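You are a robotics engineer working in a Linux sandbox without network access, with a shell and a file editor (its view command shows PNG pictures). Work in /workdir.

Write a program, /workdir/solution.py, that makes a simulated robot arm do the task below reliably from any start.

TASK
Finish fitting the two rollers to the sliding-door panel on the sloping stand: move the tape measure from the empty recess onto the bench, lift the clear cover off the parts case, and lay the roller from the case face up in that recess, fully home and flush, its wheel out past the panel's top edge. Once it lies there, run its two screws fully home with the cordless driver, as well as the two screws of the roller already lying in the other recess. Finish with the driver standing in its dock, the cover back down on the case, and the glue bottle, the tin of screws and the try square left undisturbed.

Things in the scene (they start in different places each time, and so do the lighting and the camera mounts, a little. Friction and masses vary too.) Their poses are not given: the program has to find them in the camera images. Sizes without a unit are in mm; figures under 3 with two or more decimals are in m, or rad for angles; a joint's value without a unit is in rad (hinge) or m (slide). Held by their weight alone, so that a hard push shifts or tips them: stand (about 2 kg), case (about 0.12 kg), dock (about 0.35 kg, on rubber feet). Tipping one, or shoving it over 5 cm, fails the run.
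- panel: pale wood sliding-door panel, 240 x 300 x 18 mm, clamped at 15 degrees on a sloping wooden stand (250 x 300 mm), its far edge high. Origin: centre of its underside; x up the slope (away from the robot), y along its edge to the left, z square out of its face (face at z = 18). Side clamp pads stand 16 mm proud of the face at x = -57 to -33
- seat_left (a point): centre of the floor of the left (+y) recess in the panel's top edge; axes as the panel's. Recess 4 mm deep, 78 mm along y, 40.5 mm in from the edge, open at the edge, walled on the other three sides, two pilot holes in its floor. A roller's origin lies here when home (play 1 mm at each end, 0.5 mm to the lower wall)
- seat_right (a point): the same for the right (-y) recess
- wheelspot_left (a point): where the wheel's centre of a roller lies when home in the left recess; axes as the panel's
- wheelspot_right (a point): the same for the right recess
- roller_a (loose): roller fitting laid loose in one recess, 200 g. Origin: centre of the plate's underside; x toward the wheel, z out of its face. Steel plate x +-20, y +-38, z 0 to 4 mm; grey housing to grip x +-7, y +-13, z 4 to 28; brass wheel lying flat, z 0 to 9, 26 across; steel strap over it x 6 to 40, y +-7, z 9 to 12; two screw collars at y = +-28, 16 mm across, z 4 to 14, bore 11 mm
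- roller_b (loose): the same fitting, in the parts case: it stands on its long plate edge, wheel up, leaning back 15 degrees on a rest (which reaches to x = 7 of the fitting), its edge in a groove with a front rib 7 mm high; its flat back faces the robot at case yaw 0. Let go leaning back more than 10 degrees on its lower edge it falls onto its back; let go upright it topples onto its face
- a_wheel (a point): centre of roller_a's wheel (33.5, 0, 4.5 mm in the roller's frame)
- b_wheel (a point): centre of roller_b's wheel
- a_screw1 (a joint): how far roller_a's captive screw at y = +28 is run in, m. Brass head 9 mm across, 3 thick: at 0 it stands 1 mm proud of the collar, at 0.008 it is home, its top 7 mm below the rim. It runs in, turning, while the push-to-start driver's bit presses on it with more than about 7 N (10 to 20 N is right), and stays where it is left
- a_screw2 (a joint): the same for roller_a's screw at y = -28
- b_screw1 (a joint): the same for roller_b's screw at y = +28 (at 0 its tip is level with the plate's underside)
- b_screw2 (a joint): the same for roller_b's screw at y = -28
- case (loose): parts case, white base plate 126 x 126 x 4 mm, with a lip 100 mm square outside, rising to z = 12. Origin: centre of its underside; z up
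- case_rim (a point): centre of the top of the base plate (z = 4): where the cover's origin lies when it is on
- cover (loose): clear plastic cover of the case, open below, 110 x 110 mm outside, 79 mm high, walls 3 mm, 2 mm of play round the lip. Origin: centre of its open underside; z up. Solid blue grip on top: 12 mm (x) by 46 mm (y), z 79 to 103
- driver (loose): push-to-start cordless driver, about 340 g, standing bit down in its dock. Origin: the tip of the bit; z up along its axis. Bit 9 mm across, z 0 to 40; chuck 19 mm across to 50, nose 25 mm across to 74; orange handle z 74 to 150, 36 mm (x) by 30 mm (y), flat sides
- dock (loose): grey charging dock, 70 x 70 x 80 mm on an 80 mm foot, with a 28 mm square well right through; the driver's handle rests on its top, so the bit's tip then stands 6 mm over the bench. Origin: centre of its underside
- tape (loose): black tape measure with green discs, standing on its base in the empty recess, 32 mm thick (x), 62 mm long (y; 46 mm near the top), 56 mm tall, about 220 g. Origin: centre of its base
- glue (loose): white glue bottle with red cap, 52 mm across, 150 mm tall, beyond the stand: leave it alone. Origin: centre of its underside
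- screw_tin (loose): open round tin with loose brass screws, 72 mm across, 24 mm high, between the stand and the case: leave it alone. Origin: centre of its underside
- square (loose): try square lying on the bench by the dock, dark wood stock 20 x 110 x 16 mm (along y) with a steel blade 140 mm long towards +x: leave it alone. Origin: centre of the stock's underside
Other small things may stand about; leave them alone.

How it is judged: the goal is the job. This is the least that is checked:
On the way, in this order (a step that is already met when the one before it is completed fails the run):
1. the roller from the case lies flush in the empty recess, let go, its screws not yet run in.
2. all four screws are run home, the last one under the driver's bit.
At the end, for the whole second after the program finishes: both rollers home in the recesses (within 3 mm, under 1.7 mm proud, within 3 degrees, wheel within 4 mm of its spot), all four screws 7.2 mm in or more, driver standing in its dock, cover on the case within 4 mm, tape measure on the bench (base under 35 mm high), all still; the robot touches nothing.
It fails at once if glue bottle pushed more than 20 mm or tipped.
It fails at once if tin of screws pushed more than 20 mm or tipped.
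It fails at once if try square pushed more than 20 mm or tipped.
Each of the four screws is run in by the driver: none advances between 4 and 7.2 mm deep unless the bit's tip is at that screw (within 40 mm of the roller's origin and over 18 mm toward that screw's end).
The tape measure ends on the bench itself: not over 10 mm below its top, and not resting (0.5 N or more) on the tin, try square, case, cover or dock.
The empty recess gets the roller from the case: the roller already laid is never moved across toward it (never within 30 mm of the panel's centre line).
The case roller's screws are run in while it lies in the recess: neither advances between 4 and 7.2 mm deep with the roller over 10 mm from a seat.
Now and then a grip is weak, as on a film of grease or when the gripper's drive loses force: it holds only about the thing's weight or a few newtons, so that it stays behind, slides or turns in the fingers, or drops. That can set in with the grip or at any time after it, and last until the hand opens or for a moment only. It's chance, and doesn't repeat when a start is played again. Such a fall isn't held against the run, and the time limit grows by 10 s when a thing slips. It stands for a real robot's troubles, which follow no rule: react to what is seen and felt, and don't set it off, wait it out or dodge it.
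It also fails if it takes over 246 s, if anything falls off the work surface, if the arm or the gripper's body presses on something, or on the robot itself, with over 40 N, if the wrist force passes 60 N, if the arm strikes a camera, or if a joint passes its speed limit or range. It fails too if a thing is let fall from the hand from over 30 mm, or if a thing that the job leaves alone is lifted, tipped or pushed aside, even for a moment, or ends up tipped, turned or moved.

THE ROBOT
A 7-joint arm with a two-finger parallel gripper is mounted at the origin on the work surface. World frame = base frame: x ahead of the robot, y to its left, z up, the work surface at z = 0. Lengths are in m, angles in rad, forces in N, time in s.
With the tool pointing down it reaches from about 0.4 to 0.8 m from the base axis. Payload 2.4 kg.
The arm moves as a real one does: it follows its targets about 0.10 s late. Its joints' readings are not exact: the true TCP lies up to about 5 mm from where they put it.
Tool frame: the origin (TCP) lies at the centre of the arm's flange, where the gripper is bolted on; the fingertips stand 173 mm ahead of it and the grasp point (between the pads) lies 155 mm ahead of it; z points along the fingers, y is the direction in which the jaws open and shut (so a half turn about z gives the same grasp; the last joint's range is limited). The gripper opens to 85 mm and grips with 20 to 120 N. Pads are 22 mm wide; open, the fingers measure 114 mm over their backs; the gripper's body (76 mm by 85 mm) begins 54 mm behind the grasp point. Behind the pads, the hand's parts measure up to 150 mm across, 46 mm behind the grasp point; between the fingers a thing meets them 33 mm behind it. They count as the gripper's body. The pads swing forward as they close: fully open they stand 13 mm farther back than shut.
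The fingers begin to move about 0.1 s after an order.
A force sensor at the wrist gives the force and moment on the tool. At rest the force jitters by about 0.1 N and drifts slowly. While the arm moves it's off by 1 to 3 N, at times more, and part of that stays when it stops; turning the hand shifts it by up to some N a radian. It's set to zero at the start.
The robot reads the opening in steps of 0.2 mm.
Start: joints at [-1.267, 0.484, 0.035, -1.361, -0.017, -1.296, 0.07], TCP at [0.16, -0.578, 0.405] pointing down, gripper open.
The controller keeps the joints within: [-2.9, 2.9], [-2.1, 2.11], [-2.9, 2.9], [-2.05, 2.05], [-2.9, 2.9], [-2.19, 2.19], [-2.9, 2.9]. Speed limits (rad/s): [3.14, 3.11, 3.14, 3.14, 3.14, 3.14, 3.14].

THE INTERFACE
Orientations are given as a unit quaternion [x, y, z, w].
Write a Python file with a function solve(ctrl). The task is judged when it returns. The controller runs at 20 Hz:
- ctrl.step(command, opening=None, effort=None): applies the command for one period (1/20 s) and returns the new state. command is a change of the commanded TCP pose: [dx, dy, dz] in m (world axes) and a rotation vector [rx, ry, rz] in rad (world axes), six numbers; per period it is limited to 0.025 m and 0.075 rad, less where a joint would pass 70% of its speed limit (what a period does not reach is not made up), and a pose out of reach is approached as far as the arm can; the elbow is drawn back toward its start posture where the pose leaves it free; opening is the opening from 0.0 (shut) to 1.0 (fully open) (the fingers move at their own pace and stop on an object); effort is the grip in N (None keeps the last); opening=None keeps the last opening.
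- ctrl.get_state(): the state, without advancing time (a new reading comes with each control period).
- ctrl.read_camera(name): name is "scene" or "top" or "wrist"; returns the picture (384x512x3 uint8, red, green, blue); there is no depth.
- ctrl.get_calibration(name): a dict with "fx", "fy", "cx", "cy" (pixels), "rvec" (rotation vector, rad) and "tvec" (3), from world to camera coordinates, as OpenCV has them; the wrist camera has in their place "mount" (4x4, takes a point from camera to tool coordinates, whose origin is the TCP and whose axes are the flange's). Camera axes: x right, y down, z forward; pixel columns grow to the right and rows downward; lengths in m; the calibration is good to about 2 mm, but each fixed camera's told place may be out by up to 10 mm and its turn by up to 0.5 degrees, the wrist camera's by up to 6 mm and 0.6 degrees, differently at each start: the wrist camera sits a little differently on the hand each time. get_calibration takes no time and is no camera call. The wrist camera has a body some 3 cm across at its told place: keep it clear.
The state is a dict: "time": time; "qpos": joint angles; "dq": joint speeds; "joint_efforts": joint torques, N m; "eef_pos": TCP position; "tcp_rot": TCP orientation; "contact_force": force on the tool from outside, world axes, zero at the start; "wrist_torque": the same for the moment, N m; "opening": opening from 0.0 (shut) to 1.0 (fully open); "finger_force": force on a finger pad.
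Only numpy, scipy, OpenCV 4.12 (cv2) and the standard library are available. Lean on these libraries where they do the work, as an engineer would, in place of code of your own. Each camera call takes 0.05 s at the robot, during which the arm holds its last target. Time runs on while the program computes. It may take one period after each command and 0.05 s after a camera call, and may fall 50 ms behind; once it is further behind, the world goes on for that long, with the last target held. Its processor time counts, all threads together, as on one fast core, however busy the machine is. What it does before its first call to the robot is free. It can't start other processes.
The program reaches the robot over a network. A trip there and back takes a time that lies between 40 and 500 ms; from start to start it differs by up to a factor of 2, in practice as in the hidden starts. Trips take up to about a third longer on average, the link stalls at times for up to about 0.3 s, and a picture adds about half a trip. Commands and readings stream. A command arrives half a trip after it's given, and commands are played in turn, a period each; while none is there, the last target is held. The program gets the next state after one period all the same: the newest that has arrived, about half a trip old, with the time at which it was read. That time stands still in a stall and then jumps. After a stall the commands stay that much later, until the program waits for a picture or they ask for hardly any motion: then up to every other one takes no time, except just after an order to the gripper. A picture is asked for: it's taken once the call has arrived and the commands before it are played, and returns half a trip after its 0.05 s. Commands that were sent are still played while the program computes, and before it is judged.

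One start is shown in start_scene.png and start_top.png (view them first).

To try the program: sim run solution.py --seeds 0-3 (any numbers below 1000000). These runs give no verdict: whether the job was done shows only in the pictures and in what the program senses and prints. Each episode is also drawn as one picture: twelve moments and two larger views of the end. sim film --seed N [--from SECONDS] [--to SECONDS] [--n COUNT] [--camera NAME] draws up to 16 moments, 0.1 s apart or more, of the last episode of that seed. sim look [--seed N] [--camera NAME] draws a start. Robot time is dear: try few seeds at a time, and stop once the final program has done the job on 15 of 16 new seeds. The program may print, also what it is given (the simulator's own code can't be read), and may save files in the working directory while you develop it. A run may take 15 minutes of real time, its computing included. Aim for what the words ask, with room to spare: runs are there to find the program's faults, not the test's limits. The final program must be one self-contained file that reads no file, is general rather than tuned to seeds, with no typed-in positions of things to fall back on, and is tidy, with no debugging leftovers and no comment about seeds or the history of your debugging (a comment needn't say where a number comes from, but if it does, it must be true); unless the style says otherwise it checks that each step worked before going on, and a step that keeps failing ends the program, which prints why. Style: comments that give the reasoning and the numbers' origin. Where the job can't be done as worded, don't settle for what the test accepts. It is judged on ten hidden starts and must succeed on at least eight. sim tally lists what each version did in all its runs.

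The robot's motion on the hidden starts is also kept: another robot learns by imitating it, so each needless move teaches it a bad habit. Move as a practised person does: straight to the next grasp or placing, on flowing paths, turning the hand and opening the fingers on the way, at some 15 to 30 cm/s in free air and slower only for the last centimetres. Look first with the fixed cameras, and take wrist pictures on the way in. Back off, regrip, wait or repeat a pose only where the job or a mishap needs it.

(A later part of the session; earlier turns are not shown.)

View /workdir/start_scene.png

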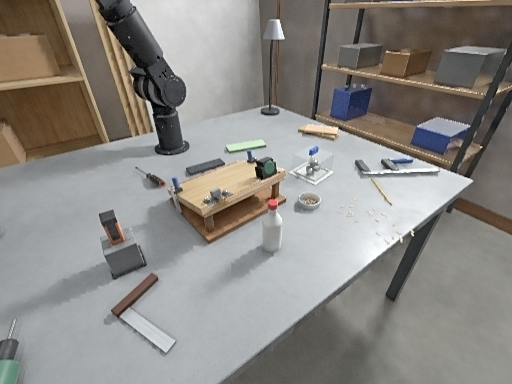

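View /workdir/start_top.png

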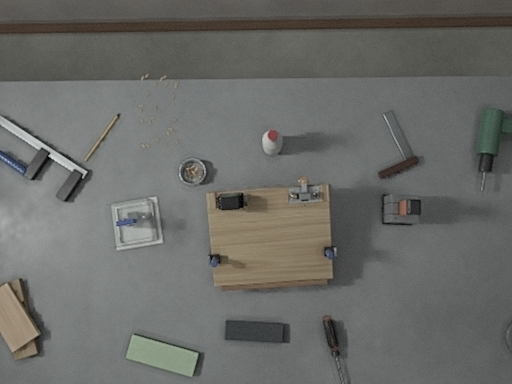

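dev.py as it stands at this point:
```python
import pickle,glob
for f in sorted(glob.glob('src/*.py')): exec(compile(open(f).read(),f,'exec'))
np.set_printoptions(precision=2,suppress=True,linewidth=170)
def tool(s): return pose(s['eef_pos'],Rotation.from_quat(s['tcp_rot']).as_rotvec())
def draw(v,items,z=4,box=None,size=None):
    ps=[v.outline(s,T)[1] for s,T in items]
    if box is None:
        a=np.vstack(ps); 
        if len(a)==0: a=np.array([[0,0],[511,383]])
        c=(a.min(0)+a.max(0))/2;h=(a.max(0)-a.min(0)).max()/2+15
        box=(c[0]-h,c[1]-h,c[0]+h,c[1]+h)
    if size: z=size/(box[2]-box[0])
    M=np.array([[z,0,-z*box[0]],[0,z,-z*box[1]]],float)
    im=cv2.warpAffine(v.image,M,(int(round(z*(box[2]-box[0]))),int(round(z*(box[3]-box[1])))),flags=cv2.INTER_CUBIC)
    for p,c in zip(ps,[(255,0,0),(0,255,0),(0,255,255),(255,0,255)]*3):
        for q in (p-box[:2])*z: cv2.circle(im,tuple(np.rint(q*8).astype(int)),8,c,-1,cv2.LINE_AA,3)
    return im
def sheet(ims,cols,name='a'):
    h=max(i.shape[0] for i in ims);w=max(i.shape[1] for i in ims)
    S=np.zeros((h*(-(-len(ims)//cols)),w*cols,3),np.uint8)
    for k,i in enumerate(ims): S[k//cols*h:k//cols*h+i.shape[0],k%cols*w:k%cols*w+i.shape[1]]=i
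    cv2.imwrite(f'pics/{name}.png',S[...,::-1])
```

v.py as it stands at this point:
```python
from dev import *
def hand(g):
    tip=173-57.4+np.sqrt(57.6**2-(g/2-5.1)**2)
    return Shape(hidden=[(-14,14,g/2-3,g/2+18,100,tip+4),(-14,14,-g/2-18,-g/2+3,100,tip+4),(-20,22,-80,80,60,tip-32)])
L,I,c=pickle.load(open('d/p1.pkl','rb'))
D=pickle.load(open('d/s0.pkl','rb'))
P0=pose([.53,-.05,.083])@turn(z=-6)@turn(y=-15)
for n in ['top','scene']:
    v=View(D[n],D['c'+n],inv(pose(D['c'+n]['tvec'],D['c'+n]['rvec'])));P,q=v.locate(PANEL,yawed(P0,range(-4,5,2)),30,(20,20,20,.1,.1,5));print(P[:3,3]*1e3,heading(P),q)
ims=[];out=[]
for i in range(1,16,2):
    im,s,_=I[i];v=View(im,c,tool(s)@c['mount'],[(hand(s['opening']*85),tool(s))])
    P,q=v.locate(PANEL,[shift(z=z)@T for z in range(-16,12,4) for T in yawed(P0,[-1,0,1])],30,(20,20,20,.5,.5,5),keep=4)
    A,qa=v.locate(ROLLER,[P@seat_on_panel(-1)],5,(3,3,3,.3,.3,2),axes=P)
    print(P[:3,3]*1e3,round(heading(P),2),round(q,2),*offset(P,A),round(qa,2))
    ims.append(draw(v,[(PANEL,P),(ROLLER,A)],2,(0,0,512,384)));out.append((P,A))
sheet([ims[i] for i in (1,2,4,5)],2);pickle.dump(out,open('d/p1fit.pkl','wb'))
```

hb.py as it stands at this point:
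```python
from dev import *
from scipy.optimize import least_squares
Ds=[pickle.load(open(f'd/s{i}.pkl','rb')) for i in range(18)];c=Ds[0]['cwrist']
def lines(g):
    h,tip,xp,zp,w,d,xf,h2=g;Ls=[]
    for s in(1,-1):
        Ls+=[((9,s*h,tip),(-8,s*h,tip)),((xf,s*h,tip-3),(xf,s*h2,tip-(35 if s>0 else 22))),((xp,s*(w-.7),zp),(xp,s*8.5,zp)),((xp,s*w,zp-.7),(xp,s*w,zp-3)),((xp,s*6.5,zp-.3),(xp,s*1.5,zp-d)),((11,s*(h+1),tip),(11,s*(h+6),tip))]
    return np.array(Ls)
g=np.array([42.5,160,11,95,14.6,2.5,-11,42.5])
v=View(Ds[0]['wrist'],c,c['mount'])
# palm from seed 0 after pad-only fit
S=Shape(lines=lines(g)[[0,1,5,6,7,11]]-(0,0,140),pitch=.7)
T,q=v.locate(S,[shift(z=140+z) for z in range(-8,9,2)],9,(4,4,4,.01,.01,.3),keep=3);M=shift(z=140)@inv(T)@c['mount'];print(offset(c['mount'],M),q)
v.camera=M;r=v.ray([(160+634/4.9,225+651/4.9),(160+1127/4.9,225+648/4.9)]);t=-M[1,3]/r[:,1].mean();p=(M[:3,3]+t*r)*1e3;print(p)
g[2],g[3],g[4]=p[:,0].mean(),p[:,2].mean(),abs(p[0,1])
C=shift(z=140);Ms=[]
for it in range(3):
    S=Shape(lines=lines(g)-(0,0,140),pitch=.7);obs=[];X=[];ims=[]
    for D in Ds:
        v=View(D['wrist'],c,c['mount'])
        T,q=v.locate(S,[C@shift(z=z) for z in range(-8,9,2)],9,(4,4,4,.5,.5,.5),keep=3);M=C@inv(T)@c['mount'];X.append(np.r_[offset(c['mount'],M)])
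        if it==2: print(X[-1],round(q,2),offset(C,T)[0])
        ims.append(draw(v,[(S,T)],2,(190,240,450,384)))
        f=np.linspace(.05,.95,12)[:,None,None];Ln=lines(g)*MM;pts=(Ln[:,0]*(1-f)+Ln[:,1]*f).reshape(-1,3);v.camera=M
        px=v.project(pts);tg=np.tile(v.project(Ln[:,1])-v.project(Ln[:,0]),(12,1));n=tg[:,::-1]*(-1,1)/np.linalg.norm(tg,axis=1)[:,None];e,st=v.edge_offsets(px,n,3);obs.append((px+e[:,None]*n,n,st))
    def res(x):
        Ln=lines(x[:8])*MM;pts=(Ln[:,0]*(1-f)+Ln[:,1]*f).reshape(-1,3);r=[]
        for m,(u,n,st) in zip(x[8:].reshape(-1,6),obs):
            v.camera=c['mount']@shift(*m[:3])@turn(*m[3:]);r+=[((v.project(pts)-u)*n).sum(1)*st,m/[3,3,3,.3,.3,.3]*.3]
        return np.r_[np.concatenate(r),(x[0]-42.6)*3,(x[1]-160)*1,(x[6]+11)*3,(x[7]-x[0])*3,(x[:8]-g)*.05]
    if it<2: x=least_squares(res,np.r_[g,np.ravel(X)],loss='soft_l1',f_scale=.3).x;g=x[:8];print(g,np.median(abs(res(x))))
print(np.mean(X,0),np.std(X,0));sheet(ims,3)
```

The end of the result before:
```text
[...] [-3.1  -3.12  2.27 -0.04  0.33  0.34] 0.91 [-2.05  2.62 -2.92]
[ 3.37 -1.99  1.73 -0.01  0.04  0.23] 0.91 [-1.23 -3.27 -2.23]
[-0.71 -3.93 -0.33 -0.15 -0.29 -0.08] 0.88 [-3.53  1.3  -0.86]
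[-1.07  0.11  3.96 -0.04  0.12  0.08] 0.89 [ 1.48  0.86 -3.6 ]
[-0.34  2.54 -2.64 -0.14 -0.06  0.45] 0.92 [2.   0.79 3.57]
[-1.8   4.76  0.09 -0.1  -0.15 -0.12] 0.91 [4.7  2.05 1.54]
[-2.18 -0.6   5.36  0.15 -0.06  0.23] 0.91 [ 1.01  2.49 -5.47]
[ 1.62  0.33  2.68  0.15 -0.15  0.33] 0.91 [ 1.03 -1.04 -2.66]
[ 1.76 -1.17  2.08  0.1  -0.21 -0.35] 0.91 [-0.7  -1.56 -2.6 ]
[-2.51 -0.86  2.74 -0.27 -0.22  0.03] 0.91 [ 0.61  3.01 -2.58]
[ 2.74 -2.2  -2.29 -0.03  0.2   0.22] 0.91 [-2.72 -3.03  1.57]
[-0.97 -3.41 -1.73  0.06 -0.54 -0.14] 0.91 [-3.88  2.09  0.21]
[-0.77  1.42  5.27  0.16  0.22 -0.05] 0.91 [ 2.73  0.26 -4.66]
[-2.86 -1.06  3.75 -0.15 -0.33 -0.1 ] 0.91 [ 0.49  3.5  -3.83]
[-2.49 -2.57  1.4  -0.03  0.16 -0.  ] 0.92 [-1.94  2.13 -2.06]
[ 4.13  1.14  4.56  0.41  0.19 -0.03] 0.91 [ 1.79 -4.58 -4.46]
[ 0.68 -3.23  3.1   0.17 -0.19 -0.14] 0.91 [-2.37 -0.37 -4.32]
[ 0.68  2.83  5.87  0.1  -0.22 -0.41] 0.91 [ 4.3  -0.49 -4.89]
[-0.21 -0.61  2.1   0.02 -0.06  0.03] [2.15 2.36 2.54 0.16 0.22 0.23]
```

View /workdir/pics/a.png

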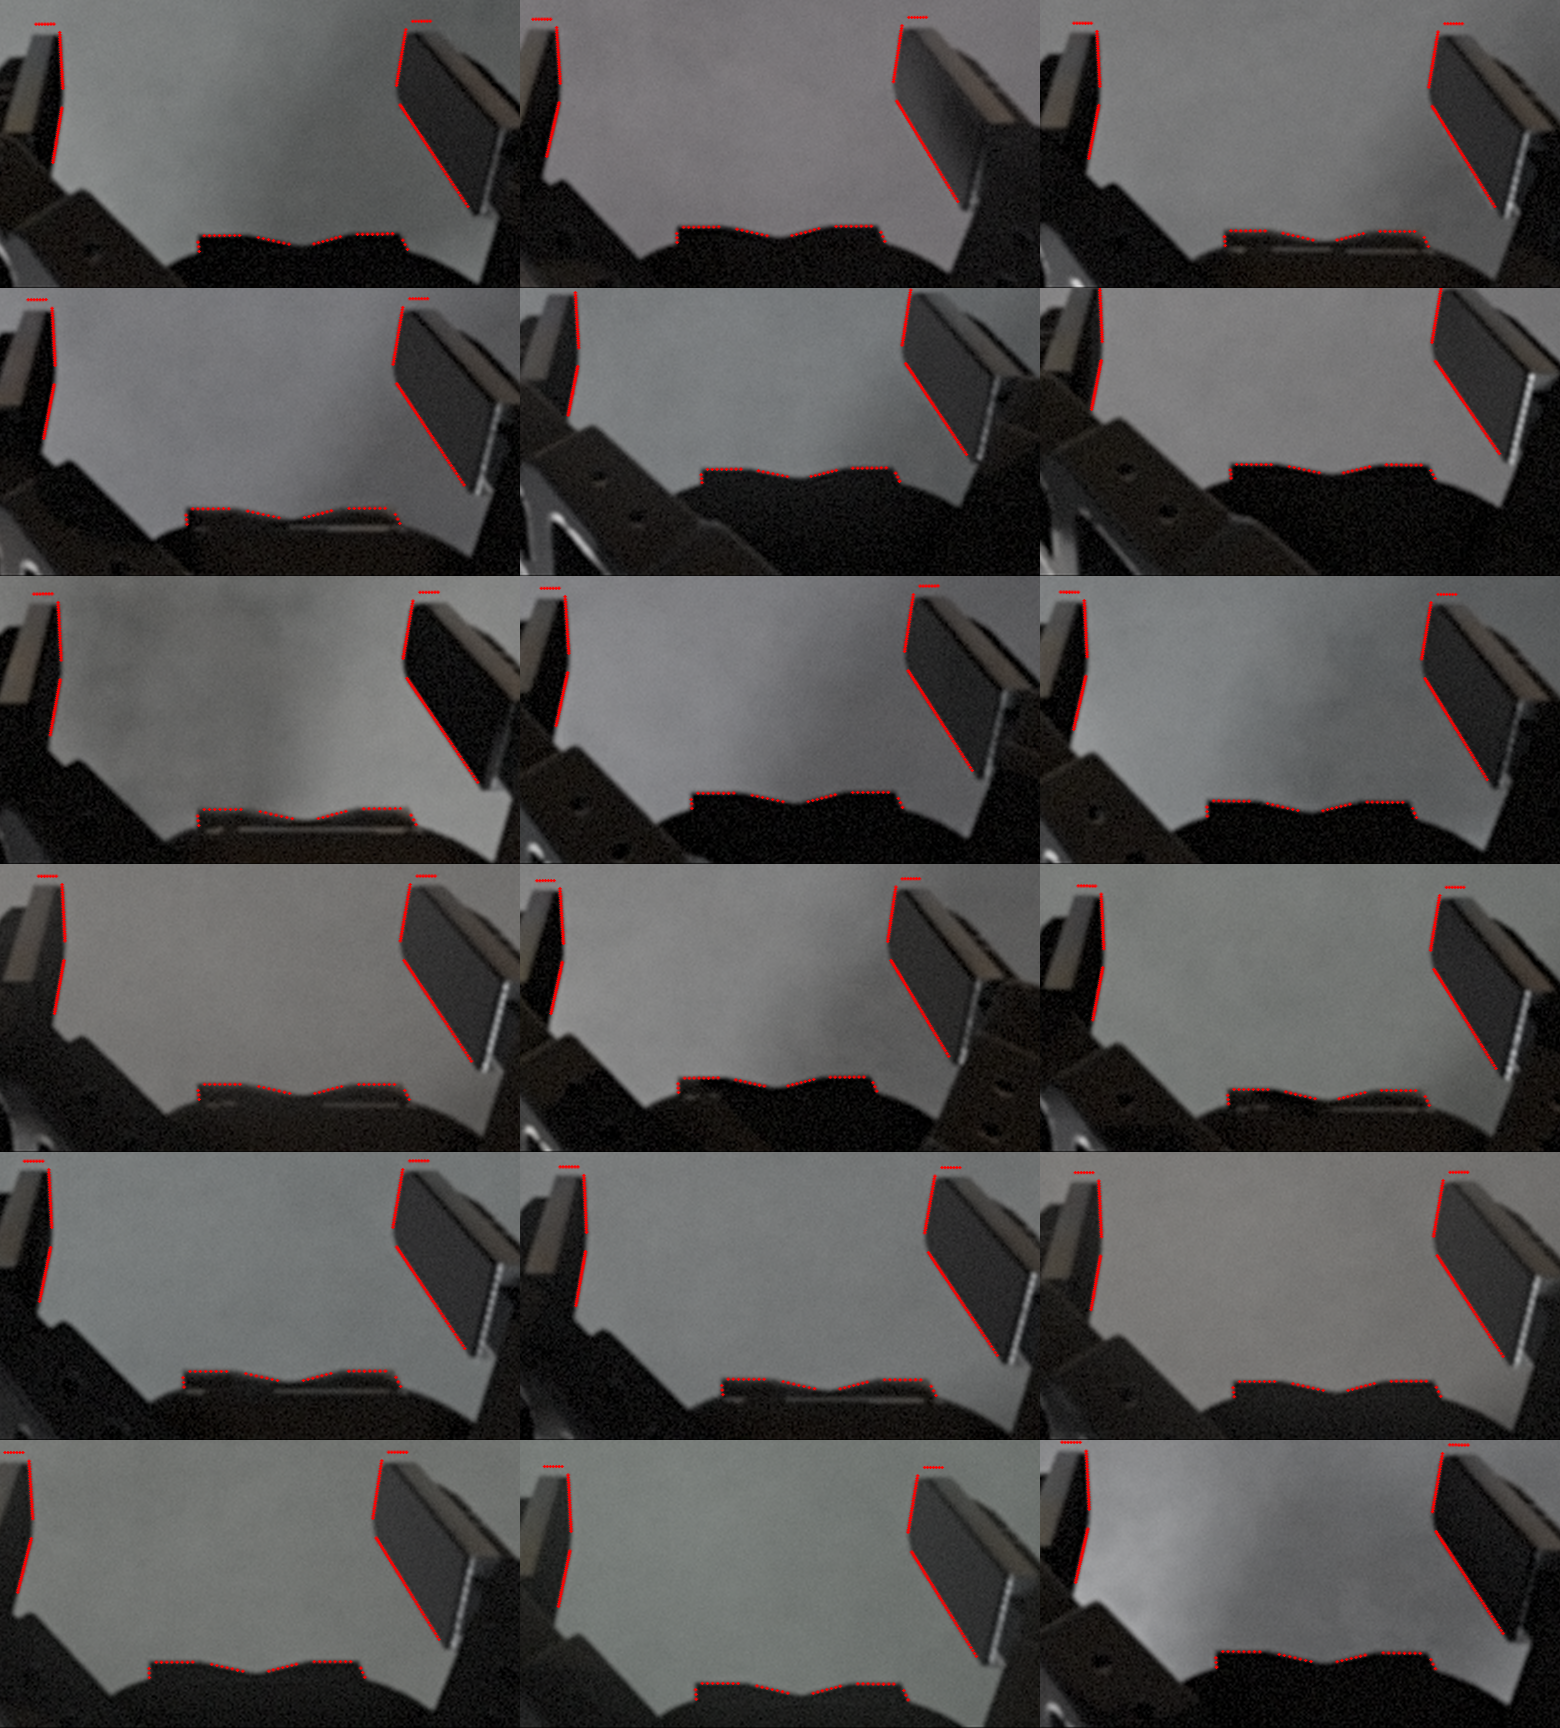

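```bash
cd /workdir; export OPENBLAS_NUM_THREADS=1; python3 - <<'E'
s=open('hb.py').read()
s=s.replace("(x[0]-42.6)*3,(x[1]-160)*1,(x[6]+11)*3,(x[7]-x[0])*3,","x[8:].reshape(-1,6).mean(0)*[1,1,1,10,10,10],(x[7]-x[0])*3,").replace("((11,s*(h+1),tip),(11,s*(h+6),tip))","((-xf-1,s*(h+1),tip-1),(-xf-1,s*(h+6),tip-1))").replace("((9,s*h,tip)","((8,s*h,tip)").replace("range(3):","range(4):").replace("it==2","it==3").replace("it<2","it<3").replace("offset(C,T)[0])","np.linalg.norm(X[-1].reshape(2,3),axis=1))")
open('hb.py','w').write(s)
E
(ulimit -v 3000000; timeout 280 python3 -u hb.py 2>&1 | tail -22)
cat > kin.py <<'E'
from dev import *
from scipy.optimize import least_squares
import itertools
L,I,c=pickle.load(open('d/p1.pkl','rb'));S=[l[2] for l in L[::12]]
def fk(q,x,sg):
    T=np.eye(4)
    for i in range(7):
        if i%2: T=T@pose((x[4+i//2],0,x[i//2]))@pose(rotvec=(0,q[i]*sg[i],0))
        else: T=T@pose(rotvec=(0,0,q[i]*sg[i]))
    return T@pose((0,0,x[3]),(0,0,x[7]))
best=[]
for sg in itertools.product([1],[1],[1,-1],[1,-1],[1,-1],[1,-1],[1]):
    r=least_squares(lambda x:np.concatenate([(fk(s['qpos'],x,sg)-tool(s))[:3].ravel() for s in S]),[.3,.4,.4,.1,0,0,0,3],max_nfev=15);best.append((r.cost,sg,r.x))
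best.sort(key=lambda b:b[0]);np.set_printoptions(precision=4);print(best[:2])
E
python3 kin.py
```

```text
[ 41.83 154.98   9.72  97.4   15.06   1.63 -10.2   41.77] 0.088961204496918
[ 42.01 155.6    9.69  97.83  15.13   1.66 -10.22  41.94] 0.08929410400821114
[ 41.99 155.56   9.68  97.81  15.13   1.65 -10.21  41.92] 0.08525347025103862
[-2.92 -1.61  0.19  0.08  0.39  0.31] 1.0 [3.34 0.51]
[ 3.41 -0.61 -0.33  0.04  0.1   0.17] 1.0 [3.48 0.2 ]
[-0.64 -2.47 -2.31 -0.1  -0.23 -0.18] 0.98 [3.45 0.31]
[-0.92  1.54  1.84  0.07  0.18  0.08] 0.98 [2.57 0.21]
[-0.29  4.06 -4.65 -0.    0.02  0.39] 1.0 [6.18 0.39]
[-1.73  6.05 -1.92 -0.1  -0.08 -0.23] 1.0 [6.58 0.26]
[-2.1   0.72  3.29  0.17  0.01  0.16] 0.98 [3.97 0.23]
[ 1.69  1.73  0.6   0.23 -0.09  0.28] 1.0 [2.49 0.37]
[ 1.77  0.03  0.09  0.04 -0.13 -0.43] 1.0 [1.77 0.45]
[-2.5   0.21  0.81 -0.41 -0.13 -0.08] 1.0 [2.63 0.44]
[ 2.82 -0.84 -4.29  0.01  0.25  0.17] 1.0 [5.21 0.3 ]
[-0.94 -2.05 -3.69  0.06 -0.46 -0.22] 1.0 [4.33 0.51]
[-0.76  2.53  3.25  0.05  0.3  -0.15] 1.0 [4.19 0.34]
[-2.9  -0.03  1.82 -0.32 -0.22 -0.21] 1.0 [3.42 0.44]
[-2.43 -1.44 -0.55 -0.13  0.24 -0.06] 1.0 [2.88 0.28]
[ 4.16  2.36  2.5   0.38  0.26 -0.1 ] 1.0 [5.39 0.47]
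[ 0.69 -2.05  1.11  0.08 -0.11 -0.22] 1.0 [2.43 0.26]
[ 0.65  3.93  3.84 -0.   -0.13 -0.5 ] 1.0 [5.54 0.52]
[-0.16  0.67  0.09  0.01  0.01 -0.04] [2.14 2.34 2.52 0.18 0.22 0.25]
[(np.float64(0.01034072571275856), (1, 1, 1, -1, 1, -1, 1), array([ 0.3108,  0.4659,  0.3349,  0.1819,  0.1187, -0.0301,  0.0744,  3.141 ])), (np.float64(1.2377118343532534), (1, 1, 1, -1, -1, -1, 1), array([ 0.108 ,  0.2803,  0.3474, -0.0589,  0.0147,  0.1034, -0.1374,  3.0927]))]
```

```bash
cd /workdir; export OPENBLAS_NUM_THREADS=1; cat > kin.py <<'E'
from dev import *
from scipy.optimize import least_squares
sg=(1,1,1,-1,1,-1,1)
def fk(q,x):
    T=np.eye(4)
    for i in range(7):
        T=T@pose(x[3*i:3*i+3])@pose(rotvec=(0,q[i]*sg[i],0) if i%2 else (0,0,q[i]*sg[i]))
    return T@pose(x[21:24],(0,0,np.pi))
if __name__=='__main__':
    L,I,c=pickle.load(open('d/p1.pkl','rb'));S=[l[2] for l in L[::8]]
    x=np.zeros(24);x[[5,11,17,23]]=.3,.4,.4,.15
    r=least_squares(lambda y:np.r_[np.concatenate([(fk(s['qpos'],y)-tool(s))[:3].ravel() for s in S]),(y-x)*1e-4],x);print(r.cost,r.x.reshape(-1,3)*1e3);np.save('d/kin.npy',r.x)
E
python3 kin.py
cat >> src/b_models.py <<'E'
TAPE = Shape(boxes=[(-16, 16, -31, 31, 0, 42), (-16, 16, -23, 23, 30, 56)])  # shoulder height measured
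CASE = Shape(lines=square(63, 4), pitch=2.5)
COVER_GRIP = Shape(boxes=[(-6, 6, -23, 23, 79, 103)], pitch=1.5)
DOCK = Shape(boxes=[(-35, 35, -35, 35, 4, 80), (-40, 40, -40, 40, 0, 4)], pitch=3)
DRIVER = Shape(boxes=[(-18, 18, -15, 15, 74, 150), (-18, 18, -15, 15, 150, 165)])

# The outline of the fully open hand (pad edges, then the notched palm), measured in wrist
# pictures. It is centred between the pads, HAND_Z ahead of the flange.
HAND_Z = 140
OPEN_HAND = Shape(lines=[[(x, side * y, z - HAND_Z) for x, y, z in line] for side in (1, -1) for line in (
    [(8, 42, 155.6), (-8, 42, 155.6)], [(-10.2, 42, 152.6), (-10.2, 41.9, 127.1 - 6.5 * side)],
    [(9.2, 43, 154.6), (9.2, 48, 154.6)], [(9.7, 14.4, 97.8), (9.7, 8.5, 97.8)],
    [(9.7, 15.13, 97.1), (9.7, 15.13, 94.8)], [(9.7, 6.5, 97.5), (9.7, 1.5, 96.15)])], pitch=0.7)


def hand_bulk(gap):
    """Generous boxes round the fingers and their links, which hide part of every wrist picture."""
    return Shape(hidden=[(-13, 12, gap / 2 - 1, gap / 2 + 16, 100, 173),
                         (-13, 12, -gap / 2 - 16, 1 - gap / 2, 100, 173), (-20, 21, -80, 80, 60, 130)])
E
cat > v.py <<'E'
from dev import *
L,I,c=pickle.load(open('d/p1.pkl','rb'));D=pickle.load(open('d/s0.pkl','rb'))
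v=View(D['wrist'],c,c['mount']);T,q=v.locate(OPEN_HAND,[shift(z=140+z) for z in range(-6,7,2)],9,(4,4,4,.5,.5,.5),keep=3);M=shift(z=140)@inv(T)@c['mount']
def V(i): im,s,_=I[i];return View(im,c,tool(s)@M,[(hand_bulk(s['opening']*85),tool(s))])
P0=pose([.523,-.046,.074])@turn(z=-6.6)@turn(y=-15);ims=[]
for i in range(1,16,2):
    v=V(i);P,q=v.locate(PANEL,yawed(P0,[-1,0,1]),10,(20,20,5,.3,.3,5),keep=2);T,qt=v.locate(TAPE,[P@seat_on_panel(1)],10,(5,5,1,.3,.3,4),axes=P)
    print(P[:3,3]*1e3,round(heading(P),2),round(q,2),*offset(P,T),qt)
    if i in(5,9): v.image=(255*(v.image/255)**.5).astype(np.uint8);ims.append(draw(v,[(TAPE,T)],size=600))
v=V(1);K,q=v.locate(DOCK,yawed(pose([.555,-.32,0]),range(-20,21,4)),25,(20,20,3,.3,.3,5),keep=2);Dr,q2=v.locate(DRIVER,yawed(K@shift(z=6),[-4,0,4]),3,(2,2,.3,.3,.3,5));print(K[:3,3]*1e3,heading(K),q,offset(K,Dr),q2);ims.append(draw(v,[(DOCK,K),(DRIVER,Dr)],size=600))
v=View(D['scene'],D['cscene'],inv(pose(D['cscene']['tvec'],D['cscene']['rvec'])));K2,q=v.locate(DOCK,[K],25,(20,20,3,.3,.3,5));ims.append(draw(v,[(DOCK,K2),(DRIVER,K2@shift(z=6))],size=600))
for i in(17,19):
    v=V(i);K,q=v.locate(CASE,yawed(pose([.525,.35,0]),range(-20,21,4)),25,(20,20,3,.3,.3,5),keep=2);G,q2=v.locate(COVER_GRIP,[K@shift(z=4)],5,(3,3,1,.3,.3,3));print(K[:3,3]*1e3,heading(K),q,offset(K,G),q2);ims.append(draw(v,[(CASE,K),(COVER_GRIP,G)],size=600))
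sheet(ims,3)
E
python3 v.py
```

View /workdir/pics/a.png

```text
1.7450563962024335e-05 [[  0.     0.   -16.21]
 [ -0.    38.2  283.79]
 [  0.    38.2   19.93]
 [ -0.   -32.2  419.93]
 [  0.   -32.2    3.3 ]
 [ -0.   -23.15 403.3 ]
 [ -0.   -23.15  -4.54]
 [  0.    -0.   145.46]]
[519.58 -49.4   73.34] -6.18 0.81 [100.  90.  14.] [ 0. -0.  0.] 0.0
[520.94 -49.27  73.83] -5.92 0.68 [102.33  90.91  13.65] [-0.03  0.03 -0.6 ] 0.3106060606060606
[521.59 -49.29  74.85] -5.92 0.68 [103.23  90.5   12.58] [ 0.08 -0.01 -2.08] 0.43234323432343236
[522.73 -48.08  73.44] -6.0 0.69 [98.82 92.16 13.97] [ 0.04 -0.01  1.64] 0.49099099099099097
[526.77 -48.58  75.69] -5.96 0.69 [97.03 86.05 14.65] [0.   0.08 0.2 ] 0.49079754601226994
[523.5  -48.5   75.72] -6.27 0.66 [100.1   90.81  13.38] [ 0.02 -0.02  0.28] 0.4797297297297297
[520.5  -48.96  73.26] -6.02 0.71 [103.    90.84  13.76] [-0.07 -0.04 -1.92] 0.3697916666666667
[523.68 -49.43  74.82] -6.06 0.72 [102.26  88.27  13.48] [ 0.11 -0.06 -2.39] 0.41379310344827586
[ 550.96 -325.35    0.99] 4.912657608859441 0.8067226890756303 (array([-1.89, -0.7 ,  5.99]), array([-0.1 , -0.01,  1.79])) 0.61
[523.16 356.41   3.91] 7.175170884460837 0.965 (array([-0.54, -0.32,  3.58]), array([ 0.03, -0.08,  0.1 ])) 0.7730061349693251
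[525.42 358.64   2.64] 7.097885032503068 1.0 (array([-0.8 , -0.67,  3.8 ]), array([-0.01, -0.16, -0.02])) 0.8712871287128713
```

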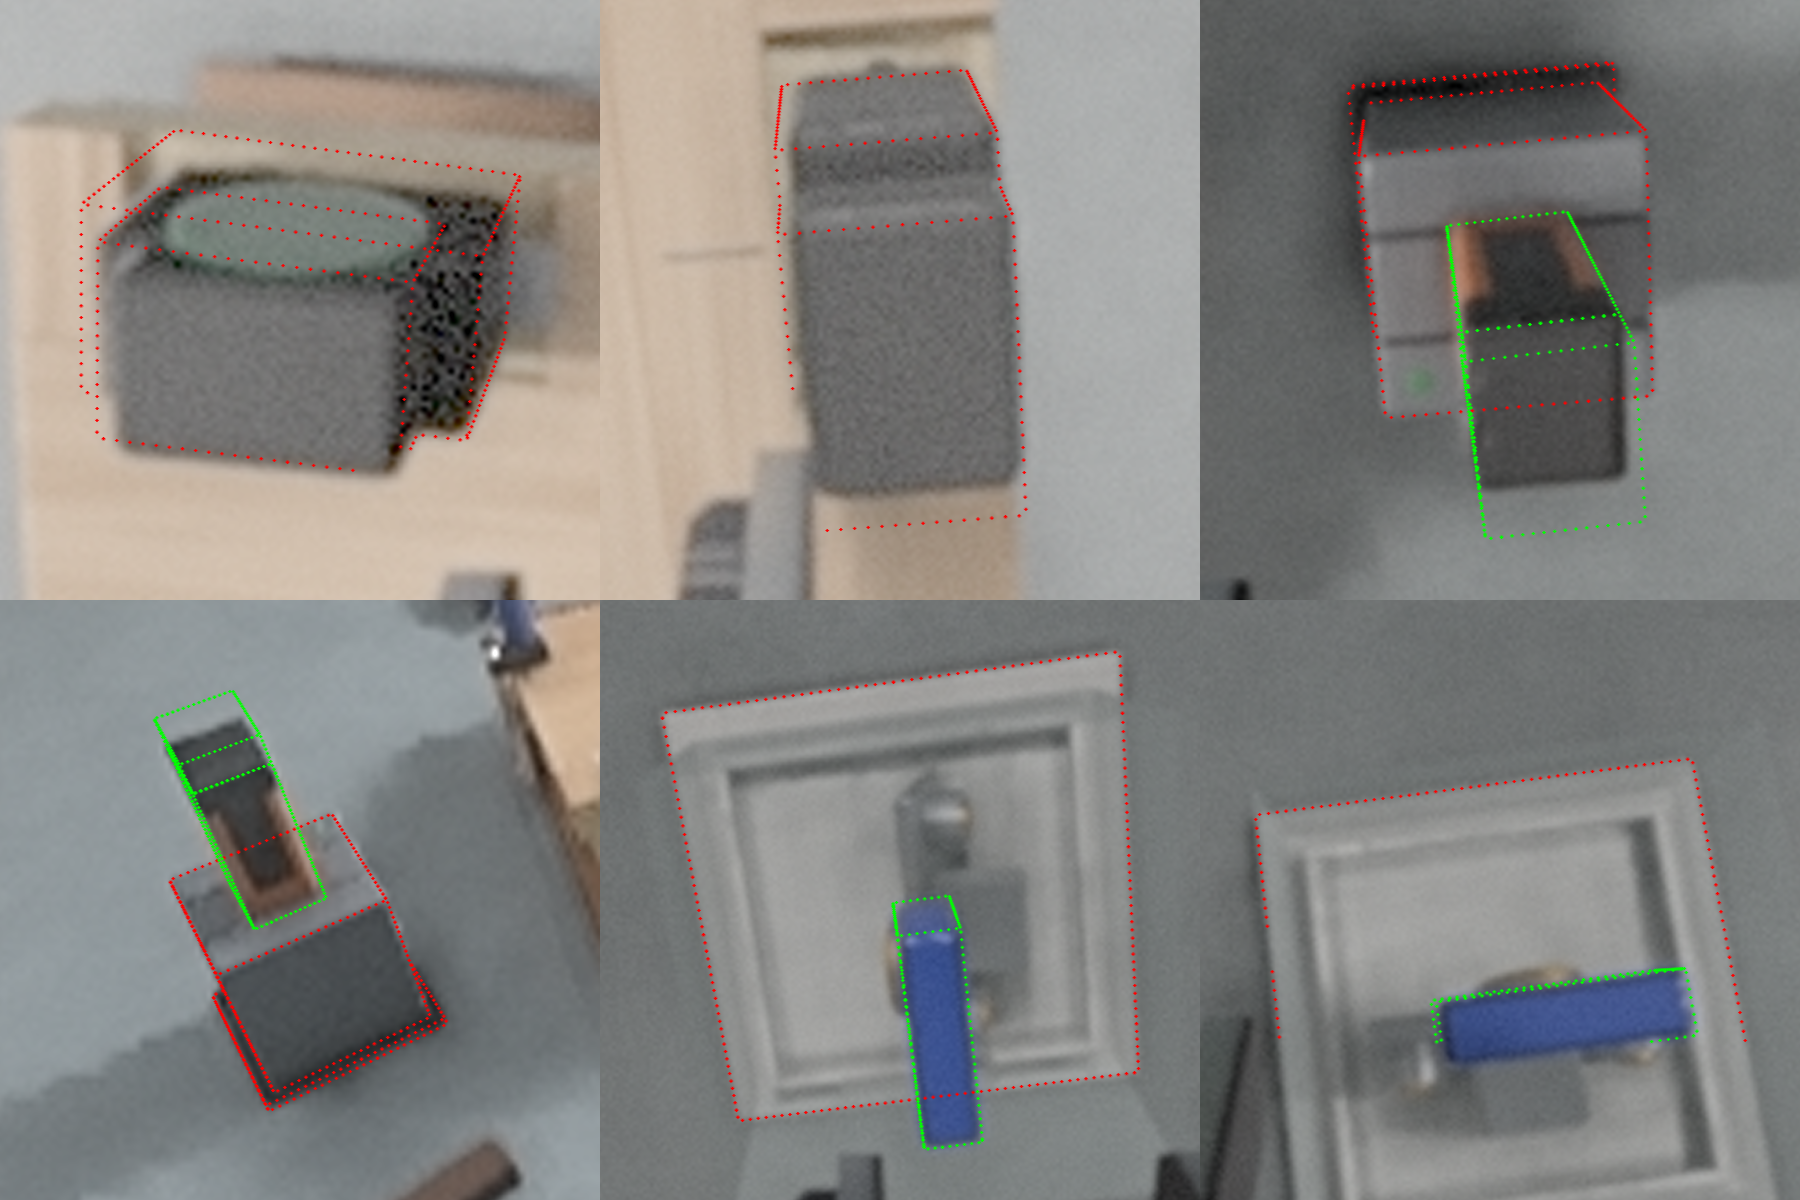

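```bash
cd /workdir; export OPENBLAS_NUM_THREADS=1; python3 - <<'E'
s=open('src/b_models.py').read()
s=s.replace("(-16, 16, -31, 31, 0, 42), (-16, 16, -23, 23, 30, 56)])  # shoulder height measured","(-15, 15, -30, 30, 0, 41), (-15, 15, -22, 22, 41, 55)])  # measured; edges rounded")
s=s.replace("DOCK = Shape(boxes=[(-35, 35, -35, 35, 4, 80), (-40, 40, -40, 40, 0, 4)], pitch=3)\nDRIVER = Shape(boxes=[(-18, 18, -15, 15, 74, 150), (-18, 18, -15, 15, 150, 165)])",
"""DOCK_BOXES = [(-35, 35, -35, 35, 4, 80), (-40, 40, -40, 40, 0, 4)]
DOCK = Shape(boxes=DOCK_BOXES, lines=square(14, 80))
DOCK_WITH_DRIVER = Shape(boxes=DOCK_BOXES + [(-18, 18, -15, 15, 80, 156)], pitch=3)
DRIVER = Shape(boxes=[(-18, 18, -15, 15, 74, 150)],
               cylinders=[(0, 0, 4.5, 0, 40), (0, 0, 9.5, 40, 50), (0, 0, 12.5, 50, 74)], pitch=1.5)""")
open('src/b_models.py','w').write(s)
E
cat > src/c_top.py <<'E'


# ---------------------------------------------------------------------------------------------
# The overhead picture: rough places (2.5 mm per pixel, up to 20 mm of calibration error).
# ---------------------------------------------------------------------------------------------

WOOD, BLUE, ORANGE = ((8, 24), 55), ((103, 128), 80), ((3, 14), 115)  # hue range, least saturation
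PANEL_HEIGHT = 74  # of the panel's origin on its stand (measured)


def find_by_colour(view, name, colour, height, length, shape, lean=0):
    """Try `shape` under every patch of the colour whose length (mm) at that height suits it."""
    fits = [(None, 0.0)]
    for blob in view.blobs(*colour):
        hull = cv2.convexHull(blob.astype(np.int32))[:, 0]
        centre, size, angle = cv2.minAreaRect((view.on_plane(hull, shift(z=height))[:, :2] / MM).astype(np.float32))
        if length[0] < max(size) < length[1] and 300 < np.hypot(*centre) < 800:  # within reach
            T = shift(*centre, PANEL_HEIGHT if lean else 0) @ turn(y=-lean)
            # Only a large patch gives a usable yaw. Everything faces the robot within 45 degrees.
            angles = (angle + 45) % 90 - 45 + np.arange(-3, 4, 1.5) if max(size) > 200 else range(-40, 41, 5)
            fits.append(view.locate(shape, yawed(T, angles), 30, (20, 20, 1, 0.1, 0.1, 5)))
    T, share = max(fits, key=lambda fit: fit[1])
    if share < 0.4:
        raise Failure(f"the {name} is not to be seen from above")
    return T


def find_panel(view):
    return find_by_colour(view, "panel", WOOD, PANEL_HEIGHT + 18, (260, 380), PANEL, SLOPE)


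def find_case(view):
    return find_by_colour(view, "parts case", BLUE, 100, (25, 75), CASE)


def find_dock(view):
    return find_by_colour(view, "driver in its dock", ORANGE, 115, (15, 70), DOCK_WITH_DRIVER)


def brightness(view, T, xs, ys, z):
    """Median grey level over a grid of points (mm) in the frame T."""
    points = apply(T, np.array([(x, y, z) for x in xs for y in ys]) * MM)
    pixels = view.project(points).astype(np.float32)[None]
    return float(np.median(cv2.remap(view.smooth, pixels, None, cv2.INTER_LINEAR).mean(2)))


def tape_side(view, panel):
    """+1 if the black tape measure stands in the left recess, -1 if in the right."""
    return min((1, -1), key=lambda side: brightness(view, panel @ seat_on_panel(side),
                                                    range(-10, 11, 4), range(-18, 19, 4), 56))


class Bench:
    """A map of the bare bench within reach, for choosing where to put things down."""

    CELL = 4 * MM

    def __init__(self, view):
        self.grid = np.stack(np.meshgrid(np.arange(0.15, 0.9, self.CELL), np.arange(-0.7, 0.7, self.CELL), [0.0],
                                         indexing="ij"), -1)[:, :, 0]
        plan = cv2.remap(view.smooth, view.project(self.grid).astype(np.float32), None, cv2.INTER_LINEAR)
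        # The bench is plain and its lighting soft, so whatever lies on it shows as a sharp edge.
        contrast = cv2.morphologyEx(plan, cv2.MORPH_GRADIENT, np.ones((3, 3))).max(2)
        edges = (contrast > 0.16 * np.median(plan)).astype(np.uint8)
        _, labels = cv2.connectedComponents(1 - edges, connectivity=4)
        self.free = labels == 1 + np.bincount(labels.ravel())[1:].argmax()

    def reserve(self, T, x0, x1, half_width):
        """Mark a rectangle (mm, in the level frame of T) as taken."""
        p = apply(inv(pose(T[:3, 3]) @ turn(z=heading(T))), self.grid) / MM
        self.free &= ~((p[..., 0] > x0) & (p[..., 0] < x1) & (np.abs(p[..., 1]) < half_width))

    def spot(self, radius, *stops):
        """The spot with `radius` mm clear round it that lies nearest the stops before and after."""
        room = cv2.distanceTransform(np.pad(self.free, 1).astype(np.uint8), cv2.DIST_L2, 5)[1:-1, 1:-1] * self.CELL
        reach = np.linalg.norm(self.grid, axis=2)
        cost = sum(np.linalg.norm(self.grid[..., :2] - T[:2, 3], axis=2) for T in stops)
        cost += 20 * np.maximum((radius + 20) * MM - room, 0)  # go out of the way for 20 mm to spare
        cost[(room < radius * MM) | (reach < 0.42) | (reach > 0.75)] = np.inf
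        if not np.isfinite(cost.min()):
            raise Failure("there is no free spot on the bench")
        return pose(self.grid[np.unravel_index(cost.argmin(), cost.shape)])
E
cat > v.py <<'E'
from dev import *
import time
ims=[]
for i in range(18):
    D=pickle.load(open(f'd/s{i}.pkl','rb'));t=time.process_time()
    v=View(D['top'],D['ctop'],inv(pose(D['ctop']['tvec'],D['ctop']['rvec'])))
    try: P=find_panel(v);C=find_case(v);K=find_dock(v)
    except Failure as e: print(i,e);continue
    sd=tape_side(v,P);B=Bench(v);B.reserve(P,-145,140,175);B.reserve(C,-65,170,65);S=P@seat_on_panel(sd)
    cs=B.spot(85,C,C);B.reserve(cs,-60,60,60);ts=B.spot(55,S,C);t=time.process_time()-t
    Rb=C@shift(-2,0,23)@turn(z=180)@turn(y=-75);rr=[]
    for a in (40,50,60):
        for X in(Rb,S): rr.append(np.linalg.norm((X@shift(4,0,36)@turn(y=a)@shift(z=296))[:3,3]-[0,0,.268]))
    print(i,P[:2,3]*1e3,round(heading(P),1),C[:2,3]*1e3,round(heading(C),1),K[:2,3]*1e3,round(heading(K),1),sd,round(t,2),(np.array(rr)*1e3).astype(int))
    v.image=v.image.copy();px=np.rint(v.project(B.grid[~B.free])).astype(int);px=px[(px>=0).all(1)&(px<[512,384]).all(1)];v.image[px[:,1],px[:,0],2]=200
    ims.append(draw(v,[(PANEL,P),(CASE,C),(DOCK_WITH_DRIVER,K),(CASE,cs),(TAPE,ts)],1,(0,100,512,384)))
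sheet(ims,4)
E
python3 v.py
```

View /workdir/pics/a.png

```text
0 the driver in its dock is not to be seen from above
1 the driver in its dock is not to be seen from above
2 the driver in its dock is not to be seen from above
3 the driver in its dock is not to be seen from above
4 the driver in its dock is not to be seen from above
5 the driver in its dock is not to be seen from above
6 the driver in its dock is not to be seen from above
7 the driver in its dock is not to be seen from above
8 the driver in its dock is not to be seen from above
9 the driver in its dock is not to be seen from above
10 the driver in its dock is not to be seen from above
11 the driver in its dock is not to be seen from above
12 the driver in its dock is not to be seen from above
13 the driver in its dock is not to be seen from above
14 the driver in its dock is not to be seen from above
15 the driver in its dock is not to be seen from above
16 the driver in its dock is not to be seen from above
17 the parts case is not to be seen from above
Traceback (most recent call last):
  File "/workdir/v.py", line 17, in <module>
    sheet(ims,4)
    ~~~~~^^^^^^^
  File "/workdir/dev.py", line 19, in sheet
    h=max(i.shape[0] for i in ims);w=max(i.shape[1] for i in ims)
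ValueError: max() iterable argument is empty
```

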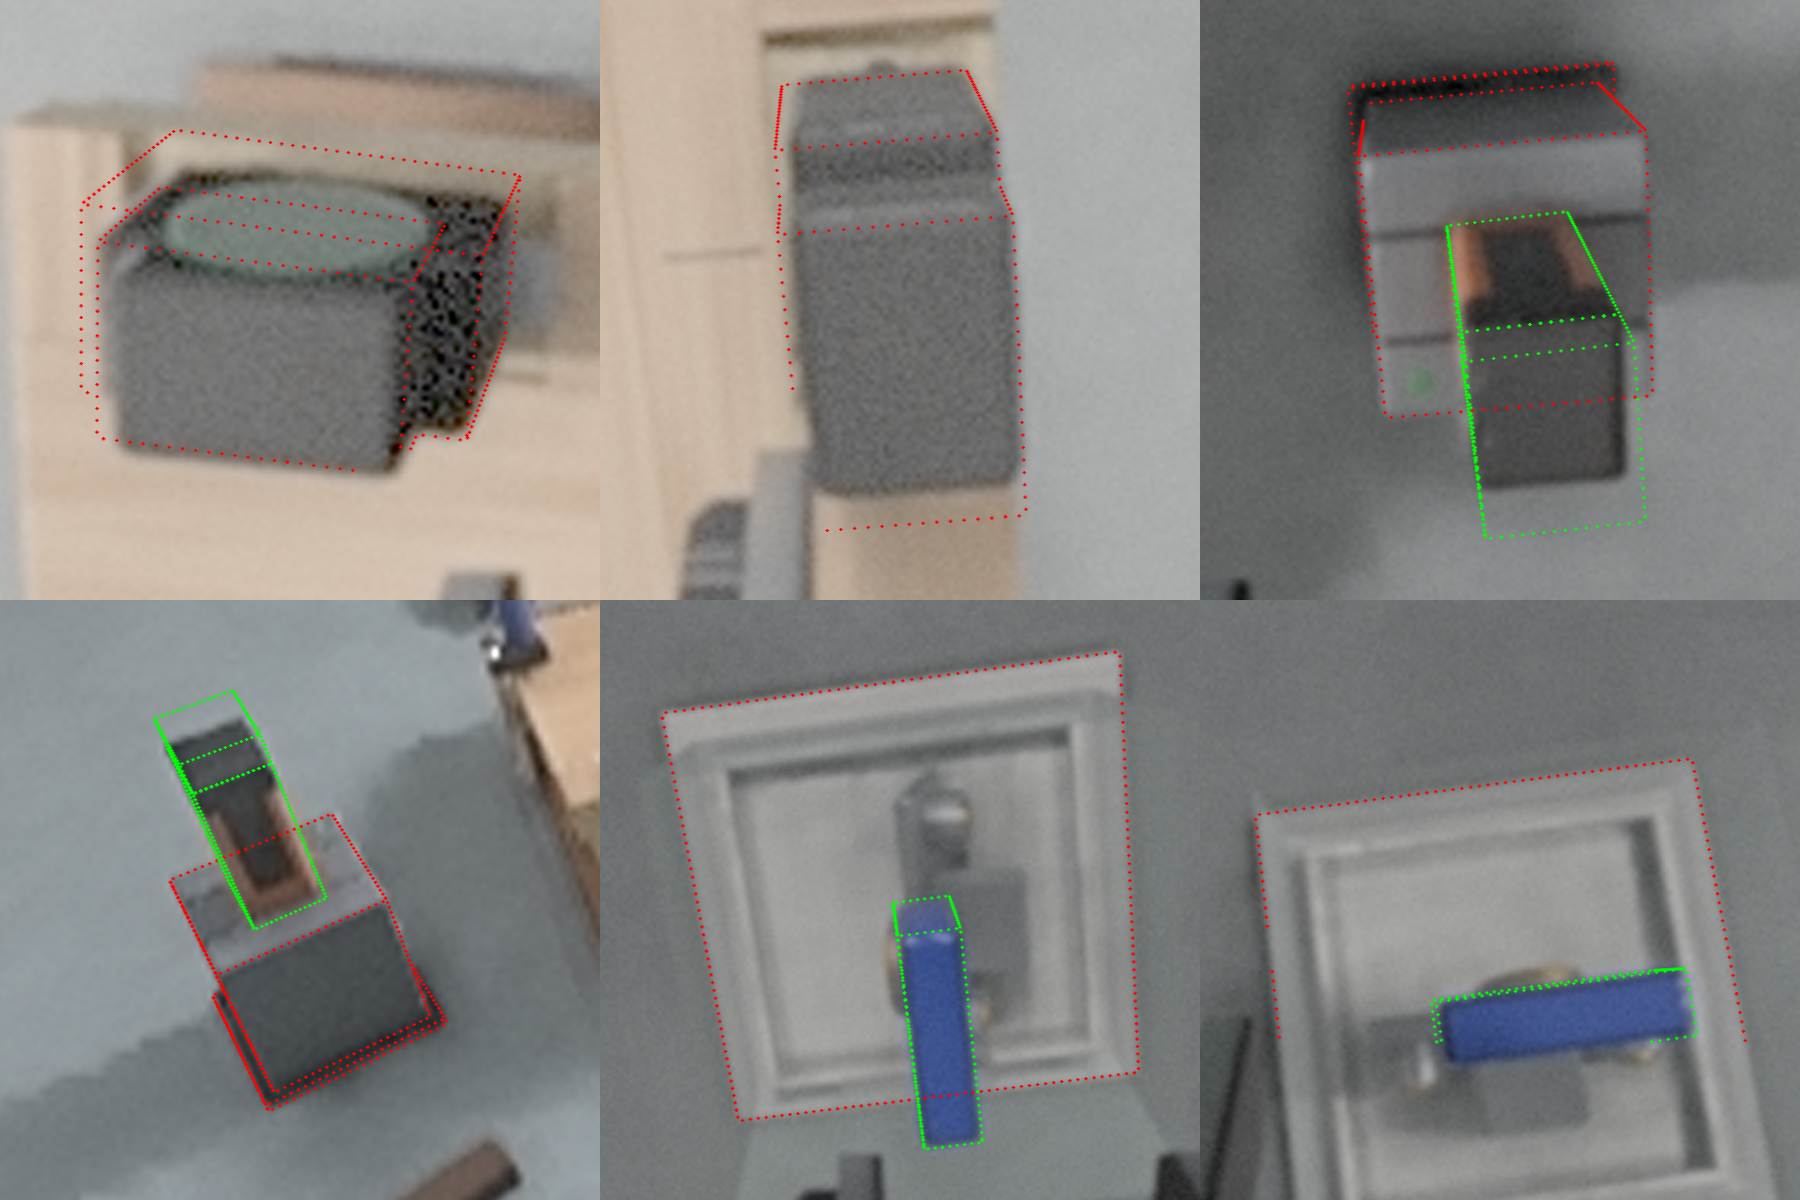

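```bash
cd /workdir; export OPENBLAS_NUM_THREADS=1; cat > w.py <<'E'
from dev import *
for i in (0,1,6,17):
    D=pickle.load(open(f'd/s{i}.pkl','rb'))
    v=View(D['top'],D['ctop'],inv(pose(D['ctop']['tvec'],D['ctop']['rvec'])));hsv=cv2.cvtColor(v.smooth.astype(np.uint8),cv2.COLOR_RGB2HSV)
    for col in (((3,11),100),((103,128),60)):
        for b in v.blobs(*col)[:7]:
            p=v.on_plane(b.mean(0),shift(z=110));print(i,len(b),p[:2],np.median(hsv[b[:,1],b[:,0]],0),round(v.locate(DOCK_WITH_DRIVER if col[1]==100 else CASE,yawed(pose(p*[1,1,0]),range(-40,41,5)),30,(20,20,1,.1,.1,5))[1],2))
E
python3 w.py
```

```text
0 27 [ 0.56 -0.31] [ 10. 104. 161.] 0.8
0 98 [0.7  0.62] [110.  83. 102.] 0.6
0 83 [0.53 0.36] [112.  79. 138.] 0.99
0 27 [ 0.45 -0.18] [111.  76. 104.] 0.49
0 25 [0.49 0.1 ] [111.  69. 117.] 0.32
1 194 [0.68 0.65] [110.  79. 127.] 0.54
1 86 [0.54 0.33] [111.  87. 140.] 1.0
1 42 [ 0.47 -0.14] [110.   70.5 105. ] 0.5
1 37 [0.44 0.15] [110.  69. 108.] 0.28
6 141 [0.68 0.62] [109.  90.  87.] 0.49
6 78 [0.57 0.3 ] [112.   86.  118.5] 1.0
17 27 [ 0.56 -0.31] [  8. 106. 139.] 0.87
17 208 [0.69 0.65] [109.   76.  108.5] 0.47
17 68 [0.55 0.32] [112.   73.5 127. ] 1.0
```

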